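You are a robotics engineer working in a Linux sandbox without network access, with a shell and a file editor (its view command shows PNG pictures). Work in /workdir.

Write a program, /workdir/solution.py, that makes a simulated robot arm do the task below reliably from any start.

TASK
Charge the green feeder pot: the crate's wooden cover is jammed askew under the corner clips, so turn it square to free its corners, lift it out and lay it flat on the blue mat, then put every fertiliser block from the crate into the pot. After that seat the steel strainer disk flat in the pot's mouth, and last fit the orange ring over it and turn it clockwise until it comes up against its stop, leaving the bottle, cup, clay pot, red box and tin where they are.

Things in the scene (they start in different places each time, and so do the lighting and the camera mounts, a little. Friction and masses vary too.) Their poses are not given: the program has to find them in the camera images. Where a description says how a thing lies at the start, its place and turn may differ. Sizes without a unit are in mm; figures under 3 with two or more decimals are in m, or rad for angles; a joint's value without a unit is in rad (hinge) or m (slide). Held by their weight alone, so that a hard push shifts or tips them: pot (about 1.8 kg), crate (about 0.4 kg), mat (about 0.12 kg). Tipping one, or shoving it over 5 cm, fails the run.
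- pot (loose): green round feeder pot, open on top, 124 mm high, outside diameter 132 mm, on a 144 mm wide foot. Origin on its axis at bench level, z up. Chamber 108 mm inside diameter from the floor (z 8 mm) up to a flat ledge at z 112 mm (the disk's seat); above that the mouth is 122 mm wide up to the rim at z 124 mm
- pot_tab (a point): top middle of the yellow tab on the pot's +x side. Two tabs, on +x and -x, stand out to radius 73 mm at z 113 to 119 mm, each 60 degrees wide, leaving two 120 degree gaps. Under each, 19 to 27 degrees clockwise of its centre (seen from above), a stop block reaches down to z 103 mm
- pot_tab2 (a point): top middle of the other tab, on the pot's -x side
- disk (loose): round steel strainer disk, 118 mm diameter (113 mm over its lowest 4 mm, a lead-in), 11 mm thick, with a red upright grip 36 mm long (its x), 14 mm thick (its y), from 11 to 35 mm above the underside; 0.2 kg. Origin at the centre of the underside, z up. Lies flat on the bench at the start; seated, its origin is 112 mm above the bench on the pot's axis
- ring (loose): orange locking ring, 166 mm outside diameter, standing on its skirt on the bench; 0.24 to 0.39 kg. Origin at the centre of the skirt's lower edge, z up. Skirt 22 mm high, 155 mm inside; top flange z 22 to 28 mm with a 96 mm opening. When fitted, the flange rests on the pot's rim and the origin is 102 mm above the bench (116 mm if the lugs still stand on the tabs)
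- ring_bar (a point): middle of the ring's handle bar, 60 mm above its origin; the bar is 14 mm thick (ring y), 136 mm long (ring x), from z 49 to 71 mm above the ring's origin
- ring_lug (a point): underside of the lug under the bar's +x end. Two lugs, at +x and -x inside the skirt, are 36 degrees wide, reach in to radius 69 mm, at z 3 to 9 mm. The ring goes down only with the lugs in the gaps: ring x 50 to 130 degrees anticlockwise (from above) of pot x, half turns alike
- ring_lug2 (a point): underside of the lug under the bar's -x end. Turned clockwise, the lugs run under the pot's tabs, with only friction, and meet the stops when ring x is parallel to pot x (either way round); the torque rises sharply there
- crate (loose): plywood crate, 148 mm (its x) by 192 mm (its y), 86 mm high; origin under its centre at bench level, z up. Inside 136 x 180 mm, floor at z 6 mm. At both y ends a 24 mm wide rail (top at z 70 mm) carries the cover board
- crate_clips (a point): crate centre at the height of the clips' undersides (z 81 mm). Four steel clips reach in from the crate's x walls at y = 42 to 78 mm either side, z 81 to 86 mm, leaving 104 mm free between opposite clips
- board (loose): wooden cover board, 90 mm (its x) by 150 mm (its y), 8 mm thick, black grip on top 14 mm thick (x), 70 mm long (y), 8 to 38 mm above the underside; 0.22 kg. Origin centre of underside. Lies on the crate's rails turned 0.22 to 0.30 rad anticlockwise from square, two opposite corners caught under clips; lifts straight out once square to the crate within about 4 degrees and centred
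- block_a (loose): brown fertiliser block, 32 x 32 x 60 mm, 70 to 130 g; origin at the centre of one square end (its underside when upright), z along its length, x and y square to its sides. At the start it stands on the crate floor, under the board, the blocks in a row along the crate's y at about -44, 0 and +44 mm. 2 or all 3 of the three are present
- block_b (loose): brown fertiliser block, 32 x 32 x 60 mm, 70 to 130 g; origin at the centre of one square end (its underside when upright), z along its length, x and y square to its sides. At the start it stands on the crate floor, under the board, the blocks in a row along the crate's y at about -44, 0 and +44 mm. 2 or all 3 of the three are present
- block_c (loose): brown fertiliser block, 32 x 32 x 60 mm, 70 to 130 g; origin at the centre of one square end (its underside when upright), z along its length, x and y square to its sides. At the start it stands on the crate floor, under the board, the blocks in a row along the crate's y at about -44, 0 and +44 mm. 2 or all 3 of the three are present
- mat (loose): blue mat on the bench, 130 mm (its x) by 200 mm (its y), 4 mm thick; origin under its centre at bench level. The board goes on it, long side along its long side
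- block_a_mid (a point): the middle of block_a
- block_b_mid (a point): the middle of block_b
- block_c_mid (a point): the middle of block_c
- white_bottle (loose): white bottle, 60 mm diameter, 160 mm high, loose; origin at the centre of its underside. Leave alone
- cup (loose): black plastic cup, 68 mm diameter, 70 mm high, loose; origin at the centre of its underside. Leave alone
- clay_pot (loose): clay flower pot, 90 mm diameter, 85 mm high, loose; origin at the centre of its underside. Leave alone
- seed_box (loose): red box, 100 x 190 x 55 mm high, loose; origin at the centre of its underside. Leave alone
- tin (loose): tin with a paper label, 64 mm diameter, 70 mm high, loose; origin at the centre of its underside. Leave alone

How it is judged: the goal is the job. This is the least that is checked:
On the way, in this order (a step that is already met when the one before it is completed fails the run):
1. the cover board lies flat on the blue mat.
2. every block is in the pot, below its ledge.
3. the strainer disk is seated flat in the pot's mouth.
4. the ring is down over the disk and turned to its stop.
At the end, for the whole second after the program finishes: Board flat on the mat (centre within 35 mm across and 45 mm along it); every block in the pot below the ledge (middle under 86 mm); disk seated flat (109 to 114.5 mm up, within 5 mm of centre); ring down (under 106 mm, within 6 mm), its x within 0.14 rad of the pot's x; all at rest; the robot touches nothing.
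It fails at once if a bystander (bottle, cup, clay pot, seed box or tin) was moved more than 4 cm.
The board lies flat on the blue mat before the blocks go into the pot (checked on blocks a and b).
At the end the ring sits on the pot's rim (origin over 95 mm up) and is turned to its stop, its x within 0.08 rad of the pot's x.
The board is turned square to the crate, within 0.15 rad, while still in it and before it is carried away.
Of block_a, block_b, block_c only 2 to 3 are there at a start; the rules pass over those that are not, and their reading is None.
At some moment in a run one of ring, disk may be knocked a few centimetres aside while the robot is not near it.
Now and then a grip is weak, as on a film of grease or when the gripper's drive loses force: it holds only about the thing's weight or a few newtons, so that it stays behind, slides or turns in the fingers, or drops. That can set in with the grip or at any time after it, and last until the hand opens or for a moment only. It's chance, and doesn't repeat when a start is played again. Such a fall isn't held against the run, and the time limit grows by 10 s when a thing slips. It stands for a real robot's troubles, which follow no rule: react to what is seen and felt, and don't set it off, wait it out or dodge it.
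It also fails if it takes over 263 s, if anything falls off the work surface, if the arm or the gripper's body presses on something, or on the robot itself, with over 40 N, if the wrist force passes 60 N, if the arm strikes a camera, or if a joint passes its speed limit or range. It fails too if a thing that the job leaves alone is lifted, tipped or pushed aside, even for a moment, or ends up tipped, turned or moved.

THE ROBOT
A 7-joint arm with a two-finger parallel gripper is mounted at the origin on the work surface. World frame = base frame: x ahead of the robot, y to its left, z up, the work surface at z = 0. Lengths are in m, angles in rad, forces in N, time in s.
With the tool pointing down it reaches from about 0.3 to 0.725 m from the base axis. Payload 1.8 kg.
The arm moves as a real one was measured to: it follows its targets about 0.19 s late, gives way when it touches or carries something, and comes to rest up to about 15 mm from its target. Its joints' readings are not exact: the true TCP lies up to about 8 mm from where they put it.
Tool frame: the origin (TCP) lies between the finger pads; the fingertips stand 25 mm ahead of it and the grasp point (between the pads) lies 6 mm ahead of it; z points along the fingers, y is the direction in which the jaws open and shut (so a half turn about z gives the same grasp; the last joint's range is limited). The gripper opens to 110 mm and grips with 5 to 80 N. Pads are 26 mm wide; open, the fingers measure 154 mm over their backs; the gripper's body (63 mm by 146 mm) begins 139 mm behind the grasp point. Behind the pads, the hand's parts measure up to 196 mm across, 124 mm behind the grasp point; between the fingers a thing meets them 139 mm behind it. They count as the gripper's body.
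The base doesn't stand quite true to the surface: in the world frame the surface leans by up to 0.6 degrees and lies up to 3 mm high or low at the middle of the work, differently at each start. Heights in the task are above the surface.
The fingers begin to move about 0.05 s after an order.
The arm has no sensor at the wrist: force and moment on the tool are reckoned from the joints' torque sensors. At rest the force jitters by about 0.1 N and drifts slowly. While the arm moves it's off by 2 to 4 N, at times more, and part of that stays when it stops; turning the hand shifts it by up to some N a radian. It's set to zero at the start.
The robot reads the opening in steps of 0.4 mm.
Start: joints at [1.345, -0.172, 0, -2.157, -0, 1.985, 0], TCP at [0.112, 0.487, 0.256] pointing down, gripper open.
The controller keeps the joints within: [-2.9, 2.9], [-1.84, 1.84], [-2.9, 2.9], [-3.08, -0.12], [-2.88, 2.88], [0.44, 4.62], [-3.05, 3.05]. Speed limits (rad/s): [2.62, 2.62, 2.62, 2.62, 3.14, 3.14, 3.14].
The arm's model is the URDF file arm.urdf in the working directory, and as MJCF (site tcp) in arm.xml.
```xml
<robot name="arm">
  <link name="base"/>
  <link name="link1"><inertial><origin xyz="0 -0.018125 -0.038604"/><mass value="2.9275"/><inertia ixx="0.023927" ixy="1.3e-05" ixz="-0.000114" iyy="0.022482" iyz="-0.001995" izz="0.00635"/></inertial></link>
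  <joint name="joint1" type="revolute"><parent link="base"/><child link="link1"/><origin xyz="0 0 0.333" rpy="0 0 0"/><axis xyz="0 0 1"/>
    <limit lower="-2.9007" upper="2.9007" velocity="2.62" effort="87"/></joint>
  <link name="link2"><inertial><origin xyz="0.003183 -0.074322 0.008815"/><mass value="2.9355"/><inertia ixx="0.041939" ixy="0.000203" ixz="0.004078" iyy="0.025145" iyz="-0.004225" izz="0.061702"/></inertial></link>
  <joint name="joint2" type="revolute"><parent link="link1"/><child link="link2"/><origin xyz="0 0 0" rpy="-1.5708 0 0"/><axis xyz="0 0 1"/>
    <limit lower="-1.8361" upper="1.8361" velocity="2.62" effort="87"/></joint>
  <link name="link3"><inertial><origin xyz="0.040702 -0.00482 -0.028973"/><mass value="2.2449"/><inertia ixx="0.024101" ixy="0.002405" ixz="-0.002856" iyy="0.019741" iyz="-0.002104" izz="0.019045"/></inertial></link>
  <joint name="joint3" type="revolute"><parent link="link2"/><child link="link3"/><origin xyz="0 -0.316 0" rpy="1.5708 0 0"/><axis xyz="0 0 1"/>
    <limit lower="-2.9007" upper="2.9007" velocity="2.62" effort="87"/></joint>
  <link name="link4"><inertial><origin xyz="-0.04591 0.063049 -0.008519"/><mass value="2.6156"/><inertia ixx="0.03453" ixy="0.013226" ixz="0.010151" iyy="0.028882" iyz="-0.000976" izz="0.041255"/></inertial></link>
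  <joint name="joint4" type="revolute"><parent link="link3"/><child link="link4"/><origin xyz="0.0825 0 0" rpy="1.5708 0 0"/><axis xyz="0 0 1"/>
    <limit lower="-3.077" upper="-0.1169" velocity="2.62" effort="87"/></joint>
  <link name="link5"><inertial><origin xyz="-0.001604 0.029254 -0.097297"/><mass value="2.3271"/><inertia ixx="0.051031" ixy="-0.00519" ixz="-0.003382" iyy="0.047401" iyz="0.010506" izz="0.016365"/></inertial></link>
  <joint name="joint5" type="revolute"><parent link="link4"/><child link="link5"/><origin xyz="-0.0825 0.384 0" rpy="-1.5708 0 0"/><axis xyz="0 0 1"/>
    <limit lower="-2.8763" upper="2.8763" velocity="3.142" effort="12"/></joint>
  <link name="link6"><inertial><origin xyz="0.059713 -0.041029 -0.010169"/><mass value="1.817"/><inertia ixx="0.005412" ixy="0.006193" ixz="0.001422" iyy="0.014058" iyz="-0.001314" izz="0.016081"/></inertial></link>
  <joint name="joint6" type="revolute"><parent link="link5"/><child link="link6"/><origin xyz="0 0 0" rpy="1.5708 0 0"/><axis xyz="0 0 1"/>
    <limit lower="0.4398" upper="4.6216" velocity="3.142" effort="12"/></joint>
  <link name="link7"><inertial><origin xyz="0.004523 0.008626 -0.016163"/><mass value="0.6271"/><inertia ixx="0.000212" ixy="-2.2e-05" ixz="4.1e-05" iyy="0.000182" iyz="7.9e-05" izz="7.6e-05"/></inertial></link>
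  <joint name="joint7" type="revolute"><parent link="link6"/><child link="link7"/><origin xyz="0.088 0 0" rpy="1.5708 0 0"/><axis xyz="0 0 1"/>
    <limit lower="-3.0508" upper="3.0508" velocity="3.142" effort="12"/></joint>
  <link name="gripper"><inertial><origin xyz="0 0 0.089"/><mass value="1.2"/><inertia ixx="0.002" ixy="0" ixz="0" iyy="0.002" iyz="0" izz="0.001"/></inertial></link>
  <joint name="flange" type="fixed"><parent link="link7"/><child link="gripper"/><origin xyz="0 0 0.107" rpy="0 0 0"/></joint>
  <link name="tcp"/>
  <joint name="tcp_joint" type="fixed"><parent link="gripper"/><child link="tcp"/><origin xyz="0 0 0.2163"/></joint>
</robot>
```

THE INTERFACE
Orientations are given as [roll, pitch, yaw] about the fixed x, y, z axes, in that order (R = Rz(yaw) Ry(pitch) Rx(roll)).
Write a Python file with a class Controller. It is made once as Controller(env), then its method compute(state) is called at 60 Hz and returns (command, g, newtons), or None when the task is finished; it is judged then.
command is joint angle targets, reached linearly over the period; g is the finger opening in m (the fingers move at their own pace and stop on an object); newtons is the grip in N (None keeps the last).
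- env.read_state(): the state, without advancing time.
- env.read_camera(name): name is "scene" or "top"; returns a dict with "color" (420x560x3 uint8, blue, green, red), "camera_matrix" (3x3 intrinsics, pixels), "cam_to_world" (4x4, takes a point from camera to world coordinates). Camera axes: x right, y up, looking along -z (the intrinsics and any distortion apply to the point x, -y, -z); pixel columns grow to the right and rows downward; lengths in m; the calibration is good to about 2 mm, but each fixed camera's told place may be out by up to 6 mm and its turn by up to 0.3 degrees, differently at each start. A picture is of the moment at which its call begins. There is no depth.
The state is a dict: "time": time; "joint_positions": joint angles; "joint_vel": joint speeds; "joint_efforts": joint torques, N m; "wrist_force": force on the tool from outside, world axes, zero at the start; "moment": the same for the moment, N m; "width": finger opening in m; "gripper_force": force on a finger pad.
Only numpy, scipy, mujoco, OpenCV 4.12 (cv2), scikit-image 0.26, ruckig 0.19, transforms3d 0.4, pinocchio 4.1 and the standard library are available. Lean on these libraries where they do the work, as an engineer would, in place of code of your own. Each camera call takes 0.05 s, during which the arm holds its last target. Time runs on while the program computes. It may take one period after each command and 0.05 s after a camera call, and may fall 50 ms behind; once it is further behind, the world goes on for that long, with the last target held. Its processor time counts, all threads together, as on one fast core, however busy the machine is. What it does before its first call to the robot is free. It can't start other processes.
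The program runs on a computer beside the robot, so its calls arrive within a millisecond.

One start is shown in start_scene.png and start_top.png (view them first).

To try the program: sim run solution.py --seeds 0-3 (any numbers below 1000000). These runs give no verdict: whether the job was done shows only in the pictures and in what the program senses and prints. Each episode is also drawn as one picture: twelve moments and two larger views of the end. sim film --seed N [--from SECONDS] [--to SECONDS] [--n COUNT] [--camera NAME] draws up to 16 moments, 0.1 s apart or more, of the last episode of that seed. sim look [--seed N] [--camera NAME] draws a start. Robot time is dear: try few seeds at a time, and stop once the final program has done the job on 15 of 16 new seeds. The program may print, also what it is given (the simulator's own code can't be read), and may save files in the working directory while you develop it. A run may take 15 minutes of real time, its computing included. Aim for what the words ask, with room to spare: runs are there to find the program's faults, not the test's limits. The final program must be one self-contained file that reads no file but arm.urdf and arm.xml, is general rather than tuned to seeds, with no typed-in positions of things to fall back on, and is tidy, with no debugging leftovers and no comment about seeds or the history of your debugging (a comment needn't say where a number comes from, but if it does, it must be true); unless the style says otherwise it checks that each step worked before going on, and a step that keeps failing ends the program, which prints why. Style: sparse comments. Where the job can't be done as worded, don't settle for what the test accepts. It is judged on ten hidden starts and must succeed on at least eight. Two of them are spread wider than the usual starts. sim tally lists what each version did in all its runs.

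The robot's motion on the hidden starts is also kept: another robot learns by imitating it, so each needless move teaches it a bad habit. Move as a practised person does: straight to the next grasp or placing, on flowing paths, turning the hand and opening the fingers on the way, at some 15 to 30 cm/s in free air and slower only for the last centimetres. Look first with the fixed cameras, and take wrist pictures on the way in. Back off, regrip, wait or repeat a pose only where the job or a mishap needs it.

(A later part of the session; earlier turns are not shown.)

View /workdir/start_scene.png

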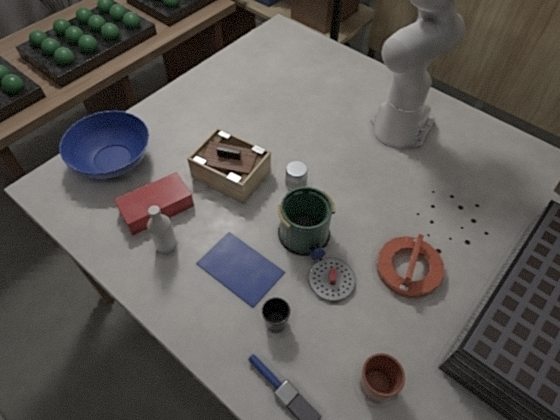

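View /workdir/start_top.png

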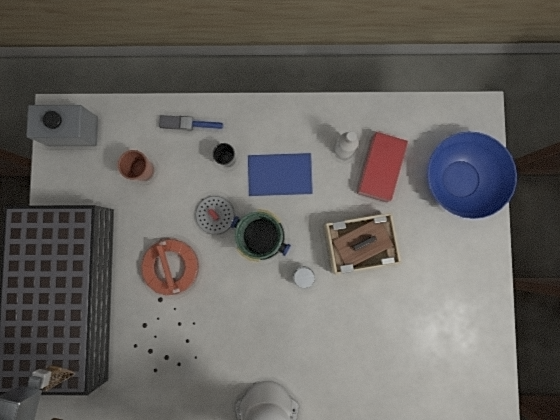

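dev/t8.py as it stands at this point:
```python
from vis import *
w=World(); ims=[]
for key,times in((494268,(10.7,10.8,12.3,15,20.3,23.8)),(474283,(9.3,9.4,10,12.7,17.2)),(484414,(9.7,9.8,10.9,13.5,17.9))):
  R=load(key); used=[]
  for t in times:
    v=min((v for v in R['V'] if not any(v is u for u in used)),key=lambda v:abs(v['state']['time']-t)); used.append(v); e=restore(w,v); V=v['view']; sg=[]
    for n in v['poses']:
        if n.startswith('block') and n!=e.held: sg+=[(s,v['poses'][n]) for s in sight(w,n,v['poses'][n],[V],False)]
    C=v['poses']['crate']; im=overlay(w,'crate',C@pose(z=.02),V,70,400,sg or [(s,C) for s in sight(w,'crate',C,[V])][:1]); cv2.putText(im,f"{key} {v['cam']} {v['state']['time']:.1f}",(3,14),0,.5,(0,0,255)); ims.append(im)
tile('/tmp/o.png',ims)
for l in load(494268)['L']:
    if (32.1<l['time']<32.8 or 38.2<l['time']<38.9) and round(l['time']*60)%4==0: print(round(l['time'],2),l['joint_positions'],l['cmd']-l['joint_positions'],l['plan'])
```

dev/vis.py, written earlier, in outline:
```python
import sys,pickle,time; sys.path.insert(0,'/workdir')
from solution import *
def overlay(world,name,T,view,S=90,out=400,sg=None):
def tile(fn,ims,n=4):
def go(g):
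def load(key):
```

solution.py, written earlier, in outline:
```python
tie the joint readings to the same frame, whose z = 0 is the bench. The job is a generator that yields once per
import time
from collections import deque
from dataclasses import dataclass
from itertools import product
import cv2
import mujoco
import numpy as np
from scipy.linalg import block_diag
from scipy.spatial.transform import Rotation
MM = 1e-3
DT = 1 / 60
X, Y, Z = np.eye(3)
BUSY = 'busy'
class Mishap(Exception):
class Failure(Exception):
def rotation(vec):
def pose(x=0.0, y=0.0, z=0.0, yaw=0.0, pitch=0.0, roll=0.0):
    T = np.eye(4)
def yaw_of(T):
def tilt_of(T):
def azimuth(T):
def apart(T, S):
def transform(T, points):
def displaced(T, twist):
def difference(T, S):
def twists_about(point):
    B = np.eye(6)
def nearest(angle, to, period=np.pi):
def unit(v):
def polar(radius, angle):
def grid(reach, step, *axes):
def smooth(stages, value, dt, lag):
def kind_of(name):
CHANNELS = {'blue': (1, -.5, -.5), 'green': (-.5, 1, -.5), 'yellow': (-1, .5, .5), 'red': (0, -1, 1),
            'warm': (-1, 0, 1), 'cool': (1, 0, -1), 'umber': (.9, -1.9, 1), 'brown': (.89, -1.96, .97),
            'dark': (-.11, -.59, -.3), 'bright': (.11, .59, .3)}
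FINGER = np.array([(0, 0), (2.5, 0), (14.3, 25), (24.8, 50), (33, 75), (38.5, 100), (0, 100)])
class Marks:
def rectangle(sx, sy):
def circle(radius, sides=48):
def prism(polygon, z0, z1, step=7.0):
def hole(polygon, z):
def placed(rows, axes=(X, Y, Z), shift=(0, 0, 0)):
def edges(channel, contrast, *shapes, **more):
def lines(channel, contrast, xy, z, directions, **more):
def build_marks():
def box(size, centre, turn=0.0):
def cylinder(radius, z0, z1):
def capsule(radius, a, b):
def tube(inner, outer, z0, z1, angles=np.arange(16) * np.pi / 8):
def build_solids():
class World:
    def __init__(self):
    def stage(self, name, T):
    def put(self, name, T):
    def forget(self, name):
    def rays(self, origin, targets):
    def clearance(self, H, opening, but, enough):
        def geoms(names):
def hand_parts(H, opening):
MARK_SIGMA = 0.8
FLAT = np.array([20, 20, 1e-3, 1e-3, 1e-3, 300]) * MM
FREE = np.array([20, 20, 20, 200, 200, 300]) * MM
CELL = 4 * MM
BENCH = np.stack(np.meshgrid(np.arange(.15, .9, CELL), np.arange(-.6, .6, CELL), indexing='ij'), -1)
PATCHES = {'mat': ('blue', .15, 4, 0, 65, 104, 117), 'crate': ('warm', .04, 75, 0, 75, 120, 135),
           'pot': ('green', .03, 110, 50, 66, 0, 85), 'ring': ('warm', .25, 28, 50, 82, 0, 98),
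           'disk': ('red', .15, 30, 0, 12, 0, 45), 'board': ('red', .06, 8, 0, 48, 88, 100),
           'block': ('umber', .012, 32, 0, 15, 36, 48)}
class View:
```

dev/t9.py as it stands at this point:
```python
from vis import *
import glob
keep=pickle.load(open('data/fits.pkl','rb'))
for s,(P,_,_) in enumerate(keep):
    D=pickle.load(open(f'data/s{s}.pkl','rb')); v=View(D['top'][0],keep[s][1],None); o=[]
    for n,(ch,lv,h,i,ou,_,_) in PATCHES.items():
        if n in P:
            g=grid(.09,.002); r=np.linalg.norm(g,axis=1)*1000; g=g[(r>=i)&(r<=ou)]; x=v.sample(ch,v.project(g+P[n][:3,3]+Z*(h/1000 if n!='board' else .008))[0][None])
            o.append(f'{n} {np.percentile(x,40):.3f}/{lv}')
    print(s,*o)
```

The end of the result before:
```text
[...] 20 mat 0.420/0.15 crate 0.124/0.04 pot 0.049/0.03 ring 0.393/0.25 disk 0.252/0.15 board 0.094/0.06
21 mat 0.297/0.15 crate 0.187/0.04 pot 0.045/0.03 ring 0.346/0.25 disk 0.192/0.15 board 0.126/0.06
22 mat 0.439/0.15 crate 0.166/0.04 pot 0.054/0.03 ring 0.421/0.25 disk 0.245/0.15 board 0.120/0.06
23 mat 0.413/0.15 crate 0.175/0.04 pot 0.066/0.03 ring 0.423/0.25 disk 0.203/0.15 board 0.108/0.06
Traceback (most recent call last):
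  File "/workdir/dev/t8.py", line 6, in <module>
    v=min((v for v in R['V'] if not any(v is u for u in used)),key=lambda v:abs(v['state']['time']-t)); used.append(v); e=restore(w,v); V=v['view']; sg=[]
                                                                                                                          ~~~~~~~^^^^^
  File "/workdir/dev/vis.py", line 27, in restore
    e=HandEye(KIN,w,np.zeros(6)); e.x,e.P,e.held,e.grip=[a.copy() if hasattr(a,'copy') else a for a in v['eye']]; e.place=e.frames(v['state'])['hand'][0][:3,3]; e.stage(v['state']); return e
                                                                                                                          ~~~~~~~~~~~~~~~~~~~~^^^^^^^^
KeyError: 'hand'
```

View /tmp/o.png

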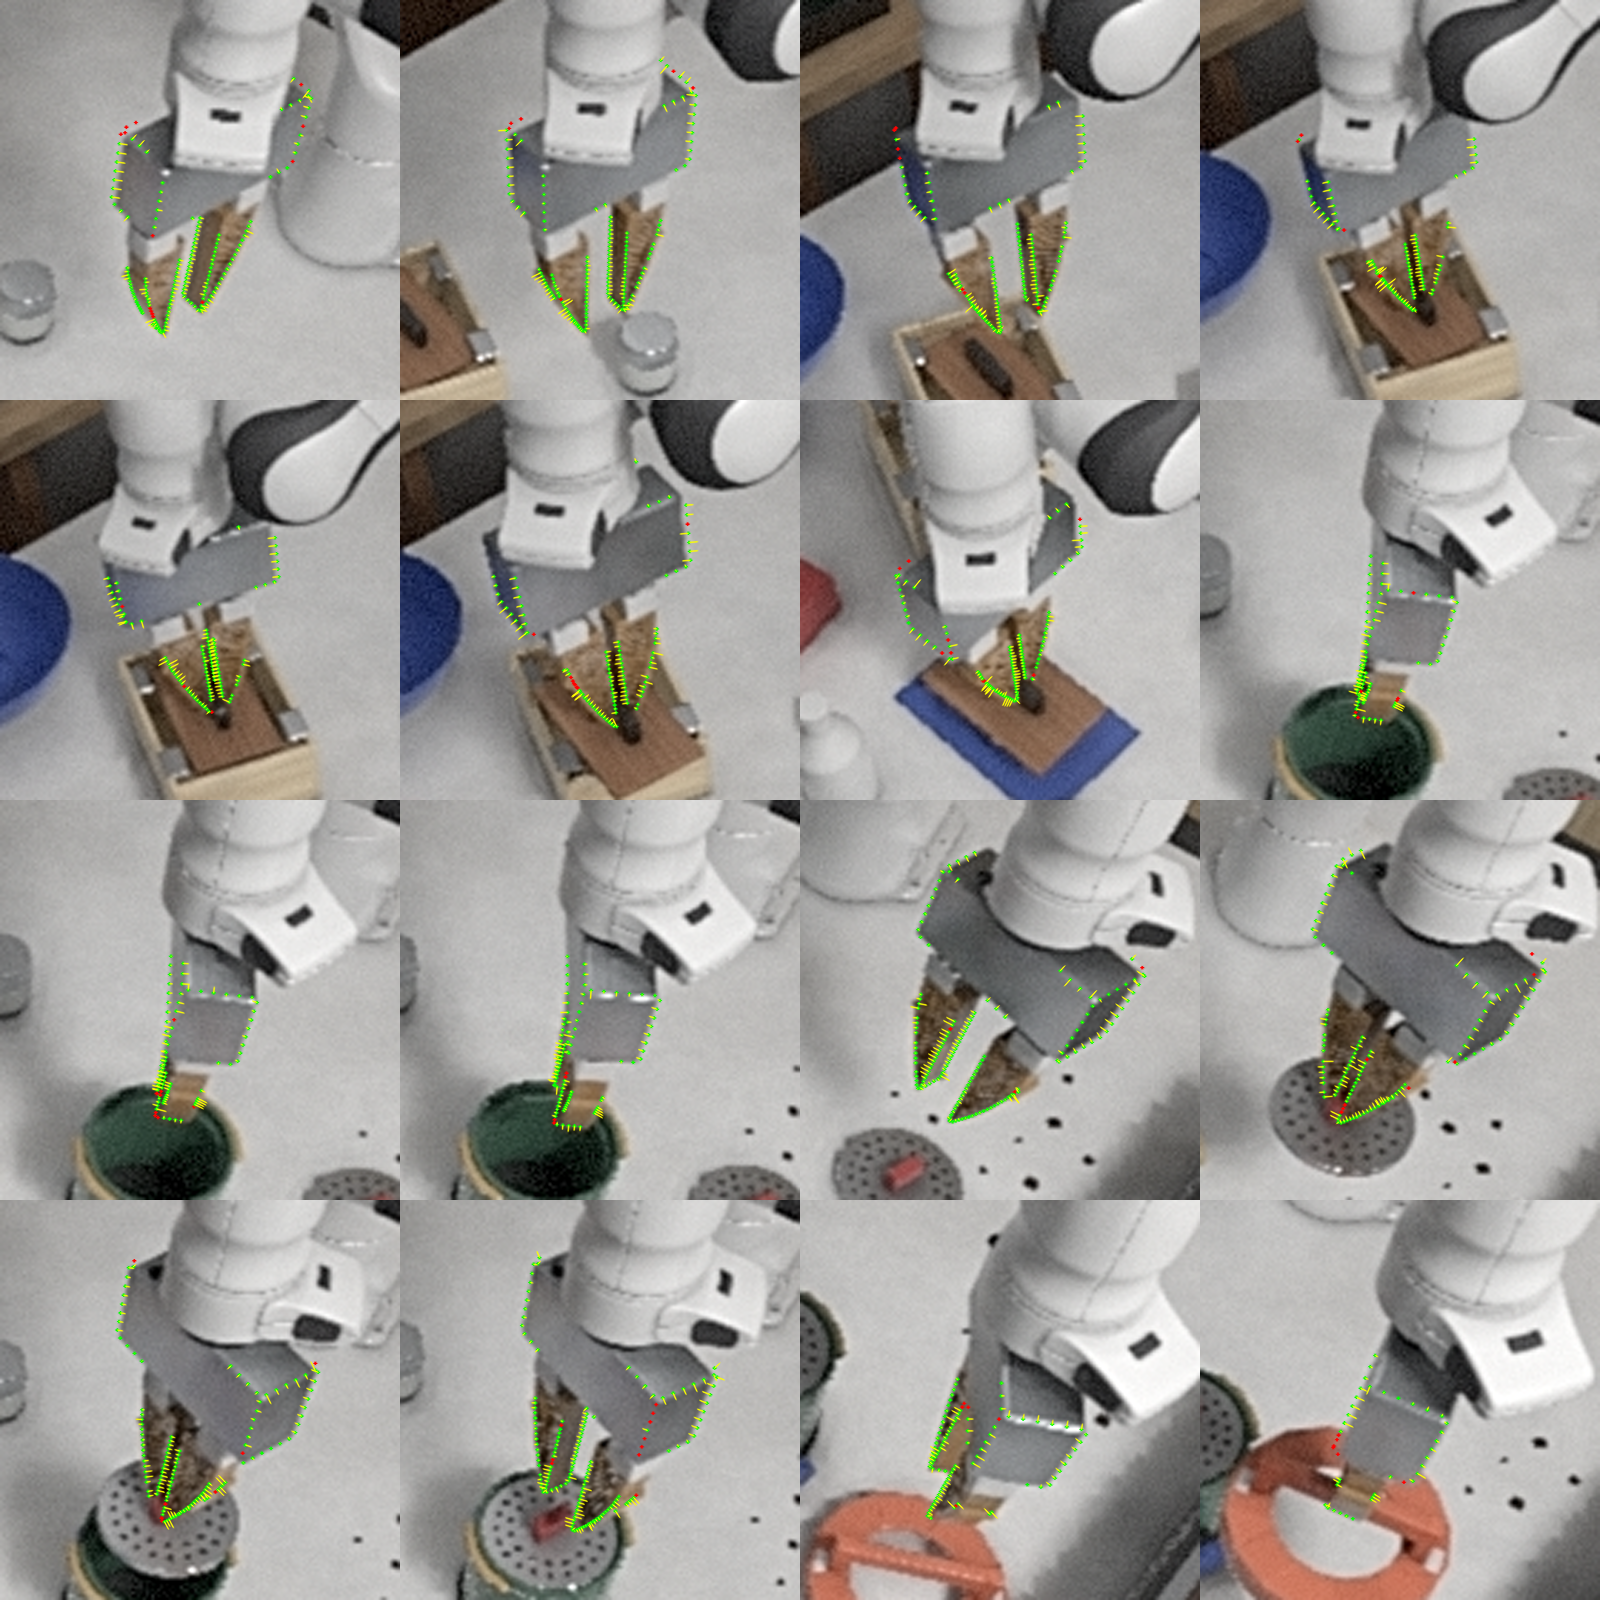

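```bash
cd /workdir; sed -i "s/\['hand'\]/['body']/g" dev/vis.py dev/geo.py; python dev/t8.py
cat > dev/sv.py <<'E'
from vis import *
import solution as S, glob, re
class Env:
    def __init__(s,D): s.D=D
    def read_state(s): return s.D['state']
    def read_camera(s,n): return s.D[n][0]
f=Controller.find
def find(self,name,views,*a):
    r=yield from f(self,name,views,*a); self.sc.append(f'{name} {r[0]:.2f}/{len(patches(views[0],name,4))}'); return r
Controller.find=find
def one(s):
    D=pickle.load(open(f'data/s{s}.pkl','rb')); c=Controller(Env(D)); c.state=D['state']; c.sc=[]; t=time.process_time()
    try: go(c.survey())
    except Failure as e: return f'{s} FAIL {e} {c.sc}'
    t=time.process_time()-t; vs=[View(D[n][0],c.cameras[n],None) for n in('top','scene')]
    sh=[round(float(go(refine(c.world,n,T,vs))[1]),2) for n,T in list(c.poses.items())]; b=np.linalg.solve(c.poses['crate'],c.poses['board'])
    return f"{s} {t:.1f}s {' '.join(c.sc)} {sh} board {(b[:2,3]*1000).round(1)} {yaw_of(b):.2f} potyaw {nearest(yaw_of(c.poses['pot']),0):.2f}"
from multiprocessing import Pool
print(*Pool(4).map(one,sorted(int(re.findall(r'\d+',x)[0]) for x in glob.glob('data/s*.pkl'))),sep='\n')
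E
python dev/sv.py
```

View /tmp/o.png

```text
32.12 [-0.684  0.568  0.029 -1.275  0.236  1.551 -2.432] [ 0.002 -0.037 -0.001  0.049 -0.014 -0.09   0.057] [ 0.538 -0.306  0.199  1.752 -0.384 -0.   ]
32.19 [-0.684  0.563  0.028 -1.245  0.236  1.518 -2.422] [ 0.01  -0.122 -0.004 -0.119  0.006 -0.008  0.08 ] [ 0.538 -0.303  0.209  1.74  -0.384 -0.   ]
32.21 [-0.684  0.562  0.028 -1.239  0.236  1.511 -2.419] [ 0.014 -0.142 -0.005 -0.16   0.011  0.031  0.088] [ 0.538 -0.302  0.211  1.734 -0.384 -0.   ]
32.27 [-0.683  0.549  0.028 -1.232  0.236  1.495 -2.403] [ 0.025 -0.211 -0.006 -0.289  0.038  0.104  0.127] [ 0.537 -0.295  0.217  1.704 -0.384 -0.   ]
32.33 [-0.682  0.532  0.028 -1.247  0.236  1.496 -2.384] [ 0.033 -0.253 -0.005 -0.365  0.066  0.153  0.16 ] [ 0.537 -0.287  0.219  1.671 -0.384 -0.   ]
32.39 [-0.677  0.496  0.028 -1.293  0.241  1.512 -2.348] [ 0.044 -0.29  -0.004 -0.426  0.089  0.204  0.203] [ 0.536 -0.274  0.22   1.615 -0.384 -0.   ]
32.41 [-0.676  0.485  0.028 -1.308  0.245  1.52  -2.337] [ 0.046 -0.296 -0.004 -0.436  0.09   0.211  0.213] [ 0.536 -0.27   0.22   1.598 -0.384 -0.   ]
32.48 [-0.666  0.436  0.028 -1.379  0.267  1.564 -2.285] [ 0.053 -0.309 -0.006 -0.469  0.088  0.21   0.242] [ 0.535 -0.253  0.22   1.528 -0.384 -0.   ]
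32.52 [-0.655  0.393  0.028 -1.433  0.285  1.606 -2.237] [ 0.057 -0.302 -0.009 -0.488  0.083  0.193  0.249] [ 0.535 -0.239  0.22   1.472 -0.384 -0.   ]
32.59 [-0.638  0.332  0.028 -1.506  0.307  1.66  -2.163] [ 0.054 -0.25  -0.012 -0.418  0.081  0.19   0.235] [ 0.534 -0.222  0.22   1.399 -0.385 -0.   ]
32.61 [-0.633  0.315  0.028 -1.524  0.313  1.672 -2.144] [ 0.052 -0.231 -0.014 -0.395  0.079  0.184  0.224] [ 0.534 -0.218  0.22   1.383 -0.385 -0.   ]
32.67 [-0.614  0.251  0.028 -1.599  0.332  1.715 -2.066] [ 0.036 -0.144 -0.019 -0.289  0.066  0.147  0.156] [ 0.533 -0.206  0.22   1.33  -0.385 -0.   ]
32.73 [-0.6    0.208  0.028 -1.66   0.345  1.743 -2.011] [ 0.023 -0.084 -0.021 -0.205  0.051  0.111  0.094] [ 0.533 -0.2    0.22   1.306 -0.385 -0.   ]
32.79 [-0.586  0.166  0.028 -1.735  0.357  1.775 -1.961] [ 0.008 -0.038 -0.018 -0.115  0.031  0.068  0.029] [ 0.533 -0.197  0.22   1.293 -0.385 -0.   ]
38.21 [ 0.26  -0.091  0.006 -2.275 -0.023  2.444  0.093] [ 0.075  0.263 -0.007  0.349 -0.023 -0.202  0.057] [ 0.577  0.179  0.18   0.217 -0.206  0.   ]
38.27 [ 0.281 -0.036  0.006 -2.198 -0.023  2.389  0.102] [ 0.072  0.275 -0.007  0.372 -0.015 -0.197  0.049] [ 0.586  0.195  0.18   0.228 -0.179  0.   ]
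38.33 [ 0.296  0.008  0.006 -2.136 -0.023  2.348  0.108] [ 0.07   0.284 -0.008  0.391 -0.008 -0.208  0.042] [ 0.592  0.207  0.18   0.236 -0.158  0.   ]
38.39 [ 0.317  0.069  0.006 -2.049 -0.023  2.299  0.117] [ 0.066  0.295 -0.009  0.418  0.002 -0.232  0.033] [ 0.601  0.223  0.18   0.247 -0.13   0.   ]
38.41 [ 0.322  0.085  0.006 -2.027 -0.023  2.286  0.119] [ 0.065  0.298 -0.009  0.425  0.004 -0.236  0.031] [ 0.603  0.226  0.18   0.249 -0.123  0.   ]
38.48 [ 0.341  0.15   0.006 -1.933 -0.023  2.229  0.126] [ 0.061  0.312 -0.009  0.461  0.011 -0.244  0.02 ] [ 0.612  0.242  0.18   0.26  -0.096  0.   ]
38.52 [ 0.355  0.201  0.006 -1.862 -0.023  2.18   0.129] [ 0.055  0.307 -0.009  0.479  0.016 -0.238  0.013] [ 0.619  0.254  0.18   0.268 -0.075  0.   ]
38.59 [ 0.372  0.271  0.006 -1.769 -0.023  2.114  0.132] [ 0.046  0.284 -0.009  0.487  0.023 -0.208  0.01 ] [ 0.626  0.268  0.18   0.277 -0.051  0.   ]
38.61 [ 0.376  0.288  0.006 -1.746 -0.023  2.098  0.132] [ 0.043  0.275 -0.009  0.483  0.024 -0.197  0.011] [ 0.628  0.271  0.18   0.279 -0.045  0.   ]
38.67 [ 0.391  0.359  0.006 -1.657 -0.023  2.042  0.133] [ 0.032  0.223 -0.005  0.427  0.019 -0.199  0.014] [ 0.635  0.283  0.179  0.287 -0.025 -0.   ]
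38.73 [ 0.4    0.41   0.006 -1.591 -0.023  2.01   0.135] [ 0.019  0.117 -0.006  0.284  0.018 -0.158  0.006] [ 0.638  0.288  0.178  0.291 -0.015 -0.   ]
38.79 [ 0.411  0.471  0.006 -1.503 -0.023  1.968  0.138] [ 0.006  0.024 -0.003  0.132  0.013 -0.088  0.002] [ 0.639  0.291  0.178  0.293 -0.01  -0.   ]
38.81 [ 0.413  0.483  0.006 -1.482 -0.023  1.961  0.139] [ 0.004  0.017 -0.001  0.112  0.012 -0.073  0.003] [ 0.639  0.291  0.178  0.293 -0.009 -0.   ]
38.88 [ 0.417  0.512  0.006 -1.421 -0.023  1.941  0.139] [ 0.003  0.009  0.002  0.064  0.009 -0.04   0.008] [ 0.639  0.291  0.178  0.293 -0.009 -0.   ]
0 2.5s pot 0.57/1 mat 0.79/4 ring 0.85/2 disk 0.89/4 crate 0.88/4 [0.58, 0.98, 0.84, 0.98, 0.75, 0.84] board [0.4 3.4] 0.21 potyaw -0.49
1 2.0s pot 0.67/1 mat 0.77/4 ring 0.83/2 disk 0.87/4 crate 0.89/4 [0.67, 0.98, 0.83, 0.98, 0.83, 0.76] board [ 1.  -4.9] 0.26 potyaw 0.45
2 0.9s pot 0.59/1 mat 0.71/4 ring 0.77/1 disk 0.89/4 crate 0.84/4 [0.61, 0.98, 0.81, 0.96, 0.69, 0.87] board [-1.1  1.1] 0.22 potyaw -0.41
3 0.9s pot 0.62/1 mat 0.71/4 ring 0.81/1 disk 0.84/4 crate 0.81/4 [0.66, 0.98, 0.84, 0.98, 0.86, 0.8] board [ 0.3 -3.8] 0.24 potyaw 0.09
4 1.5s pot 0.55/1 mat 0.72/4 ring 0.82/2 disk 0.83/4 crate 0.76/4 [0.65, 0.98, 0.87, 0.98, 0.83, 0.75] board [ 1.3 -0. ] 0.26 potyaw -0.43
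5 1.3s pot 0.65/1 mat 0.71/4 ring 0.80/1 disk 0.75/4 crate 0.87/4 [0.65, 0.99, 0.83, 0.98, 0.78, 0.78] board [-2.3  4.3] 0.22 potyaw -0.22
6 FAIL the pot is nowhere to be seen ['pot 0.37/1']
7 2.3s pot 0.73/1 mat 0.77/4 ring 0.79/1 disk 0.74/4 crate 0.82/4 [0.67, 0.98, 0.83, 0.98, 0.79, 0.74] board [0.8 0.2] 0.22 potyaw -0.28
8 1.8s pot 0.51/1 mat 0.71/4 ring 0.80/1 disk 0.86/4 crate 0.72/4 [0.66, 0.98, 0.78, 0.98, 0.72, 0.89] board [-1.8 -2.1] 0.24 potyaw 0.28
9 2.3s pot 0.59/1 mat 0.74/4 ring 0.80/1 disk 0.89/4 crate 0.88/4 [0.64, 0.99, 0.89, 0.98, 0.77, 0.8] board [-3.   0.4] 0.21 potyaw 0.27
10 1.9s pot 0.60/1 mat 0.76/4 ring 0.71/1 disk 0.64/4 crate 0.88/4 [0.66, 0.98, 0.83, 0.98, 0.8, 0.73] board [-0.1  2.9] 0.25 potyaw -0.35
11 2.0s pot 0.53/1 mat 0.76/4 ring 0.72/2 disk 0.81/4 crate 0.77/4 [0.6, 0.98, 0.78, 0.98, 0.7, 0.84] board [ 1.8 -1.5] 0.25 potyaw -0.48
12 1.5s pot 0.55/1 mat 0.78/4 ring 0.83/1 disk 0.80/4 crate 0.83/4 [0.55, 0.98, 0.78, 0.98, 0.88, 0.8] board [1.9 1.9] 0.25 potyaw -0.33
13 2.0s pot 0.57/1 mat 0.71/4 ring 0.76/1 disk 0.88/4 crate 0.87/4 [0.65, 0.98, 0.83, 0.98, 0.65, 0.79] board [1.6 3.2] 0.27 potyaw -0.24
14 2.0s pot 0.53/1 mat 0.72/4 ring 0.81/1 disk 0.83/4 crate 0.79/4 [0.66, 0.98, 0.82, 0.98, 0.8, 0.76] board [0.2 0.5] 0.21 potyaw 0.36
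15 1.7s pot 0.49/1 mat 0.71/4 ring 0.77/1 disk 0.78/4 crate 0.83/4 [0.65, 0.98, 0.87, 0.98, 0.8, 0.8] board [1.  3.1] 0.28 potyaw -0.46
16 1.9s pot 0.59/1 mat 0.79/4 ring 0.82/1 disk 0.88/4 crate 0.89/4 [0.61, 0.98, 0.81, 0.98, 0.8, 0.77] board [-1.6  0.6] 0.27 potyaw -0.15
17 2.0s pot 0.47/1 mat 0.64/4 ring 0.75/1 disk 0.81/4 crate 0.81/4 [0.61, 0.99, 0.83, 0.98, 0.81, 0.81] board [ 0.6 -4.5] 0.25 potyaw -0.14
18 2.2s pot 0.50/1 mat 0.77/4 ring 0.85/1 disk 0.87/4 crate 0.88/4 [0.57, 0.98, 0.87, 0.98, 0.81, 0.82] board [-0.2 -3.3] 0.28 potyaw -0.42
19 1.9s pot 0.48/1 mat 0.71/4 ring 0.79/1 disk 0.85/4 crate 0.87/4 [0.64, 0.99, 0.81, 0.98, 0.85, 0.81] board [-0.9  2.2] 0.25 potyaw -0.44
20 2.3s pot 0.52/1 mat 0.76/4 ring 0.79/1 disk 0.81/4 crate 0.84/4 [0.59, 0.97, 0.82, 0.98, 0.77, 0.77] board [ 0.6 -2.2] 0.24 potyaw 0.02
21 2.5s pot 0.48/1 mat 0.63/4 ring 0.78/1 disk 0.77/4 crate 0.81/4 [0.6, 0.98, 0.82, 0.98, 0.86, 0.81] board [2.  0.5] 0.27 potyaw -0.41
22 2.1s pot 0.61/1 mat 0.78/4 ring 0.81/1 disk 0.80/4 crate 0.86/4 [0.69, 0.98, 0.78, 0.98, 0.81, 0.79] board [-2.   0.1] 0.21 potyaw 0.15
23 1.9s pot 0.60/1 mat 0.73/4 ring 0.82/1 disk 0.88/4 crate 0.86/4 [0.62, 0.98, 0.85, 0.98, 0.77, 0.77] board [ 1. -0.] 0.24 potyaw -0.40
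```

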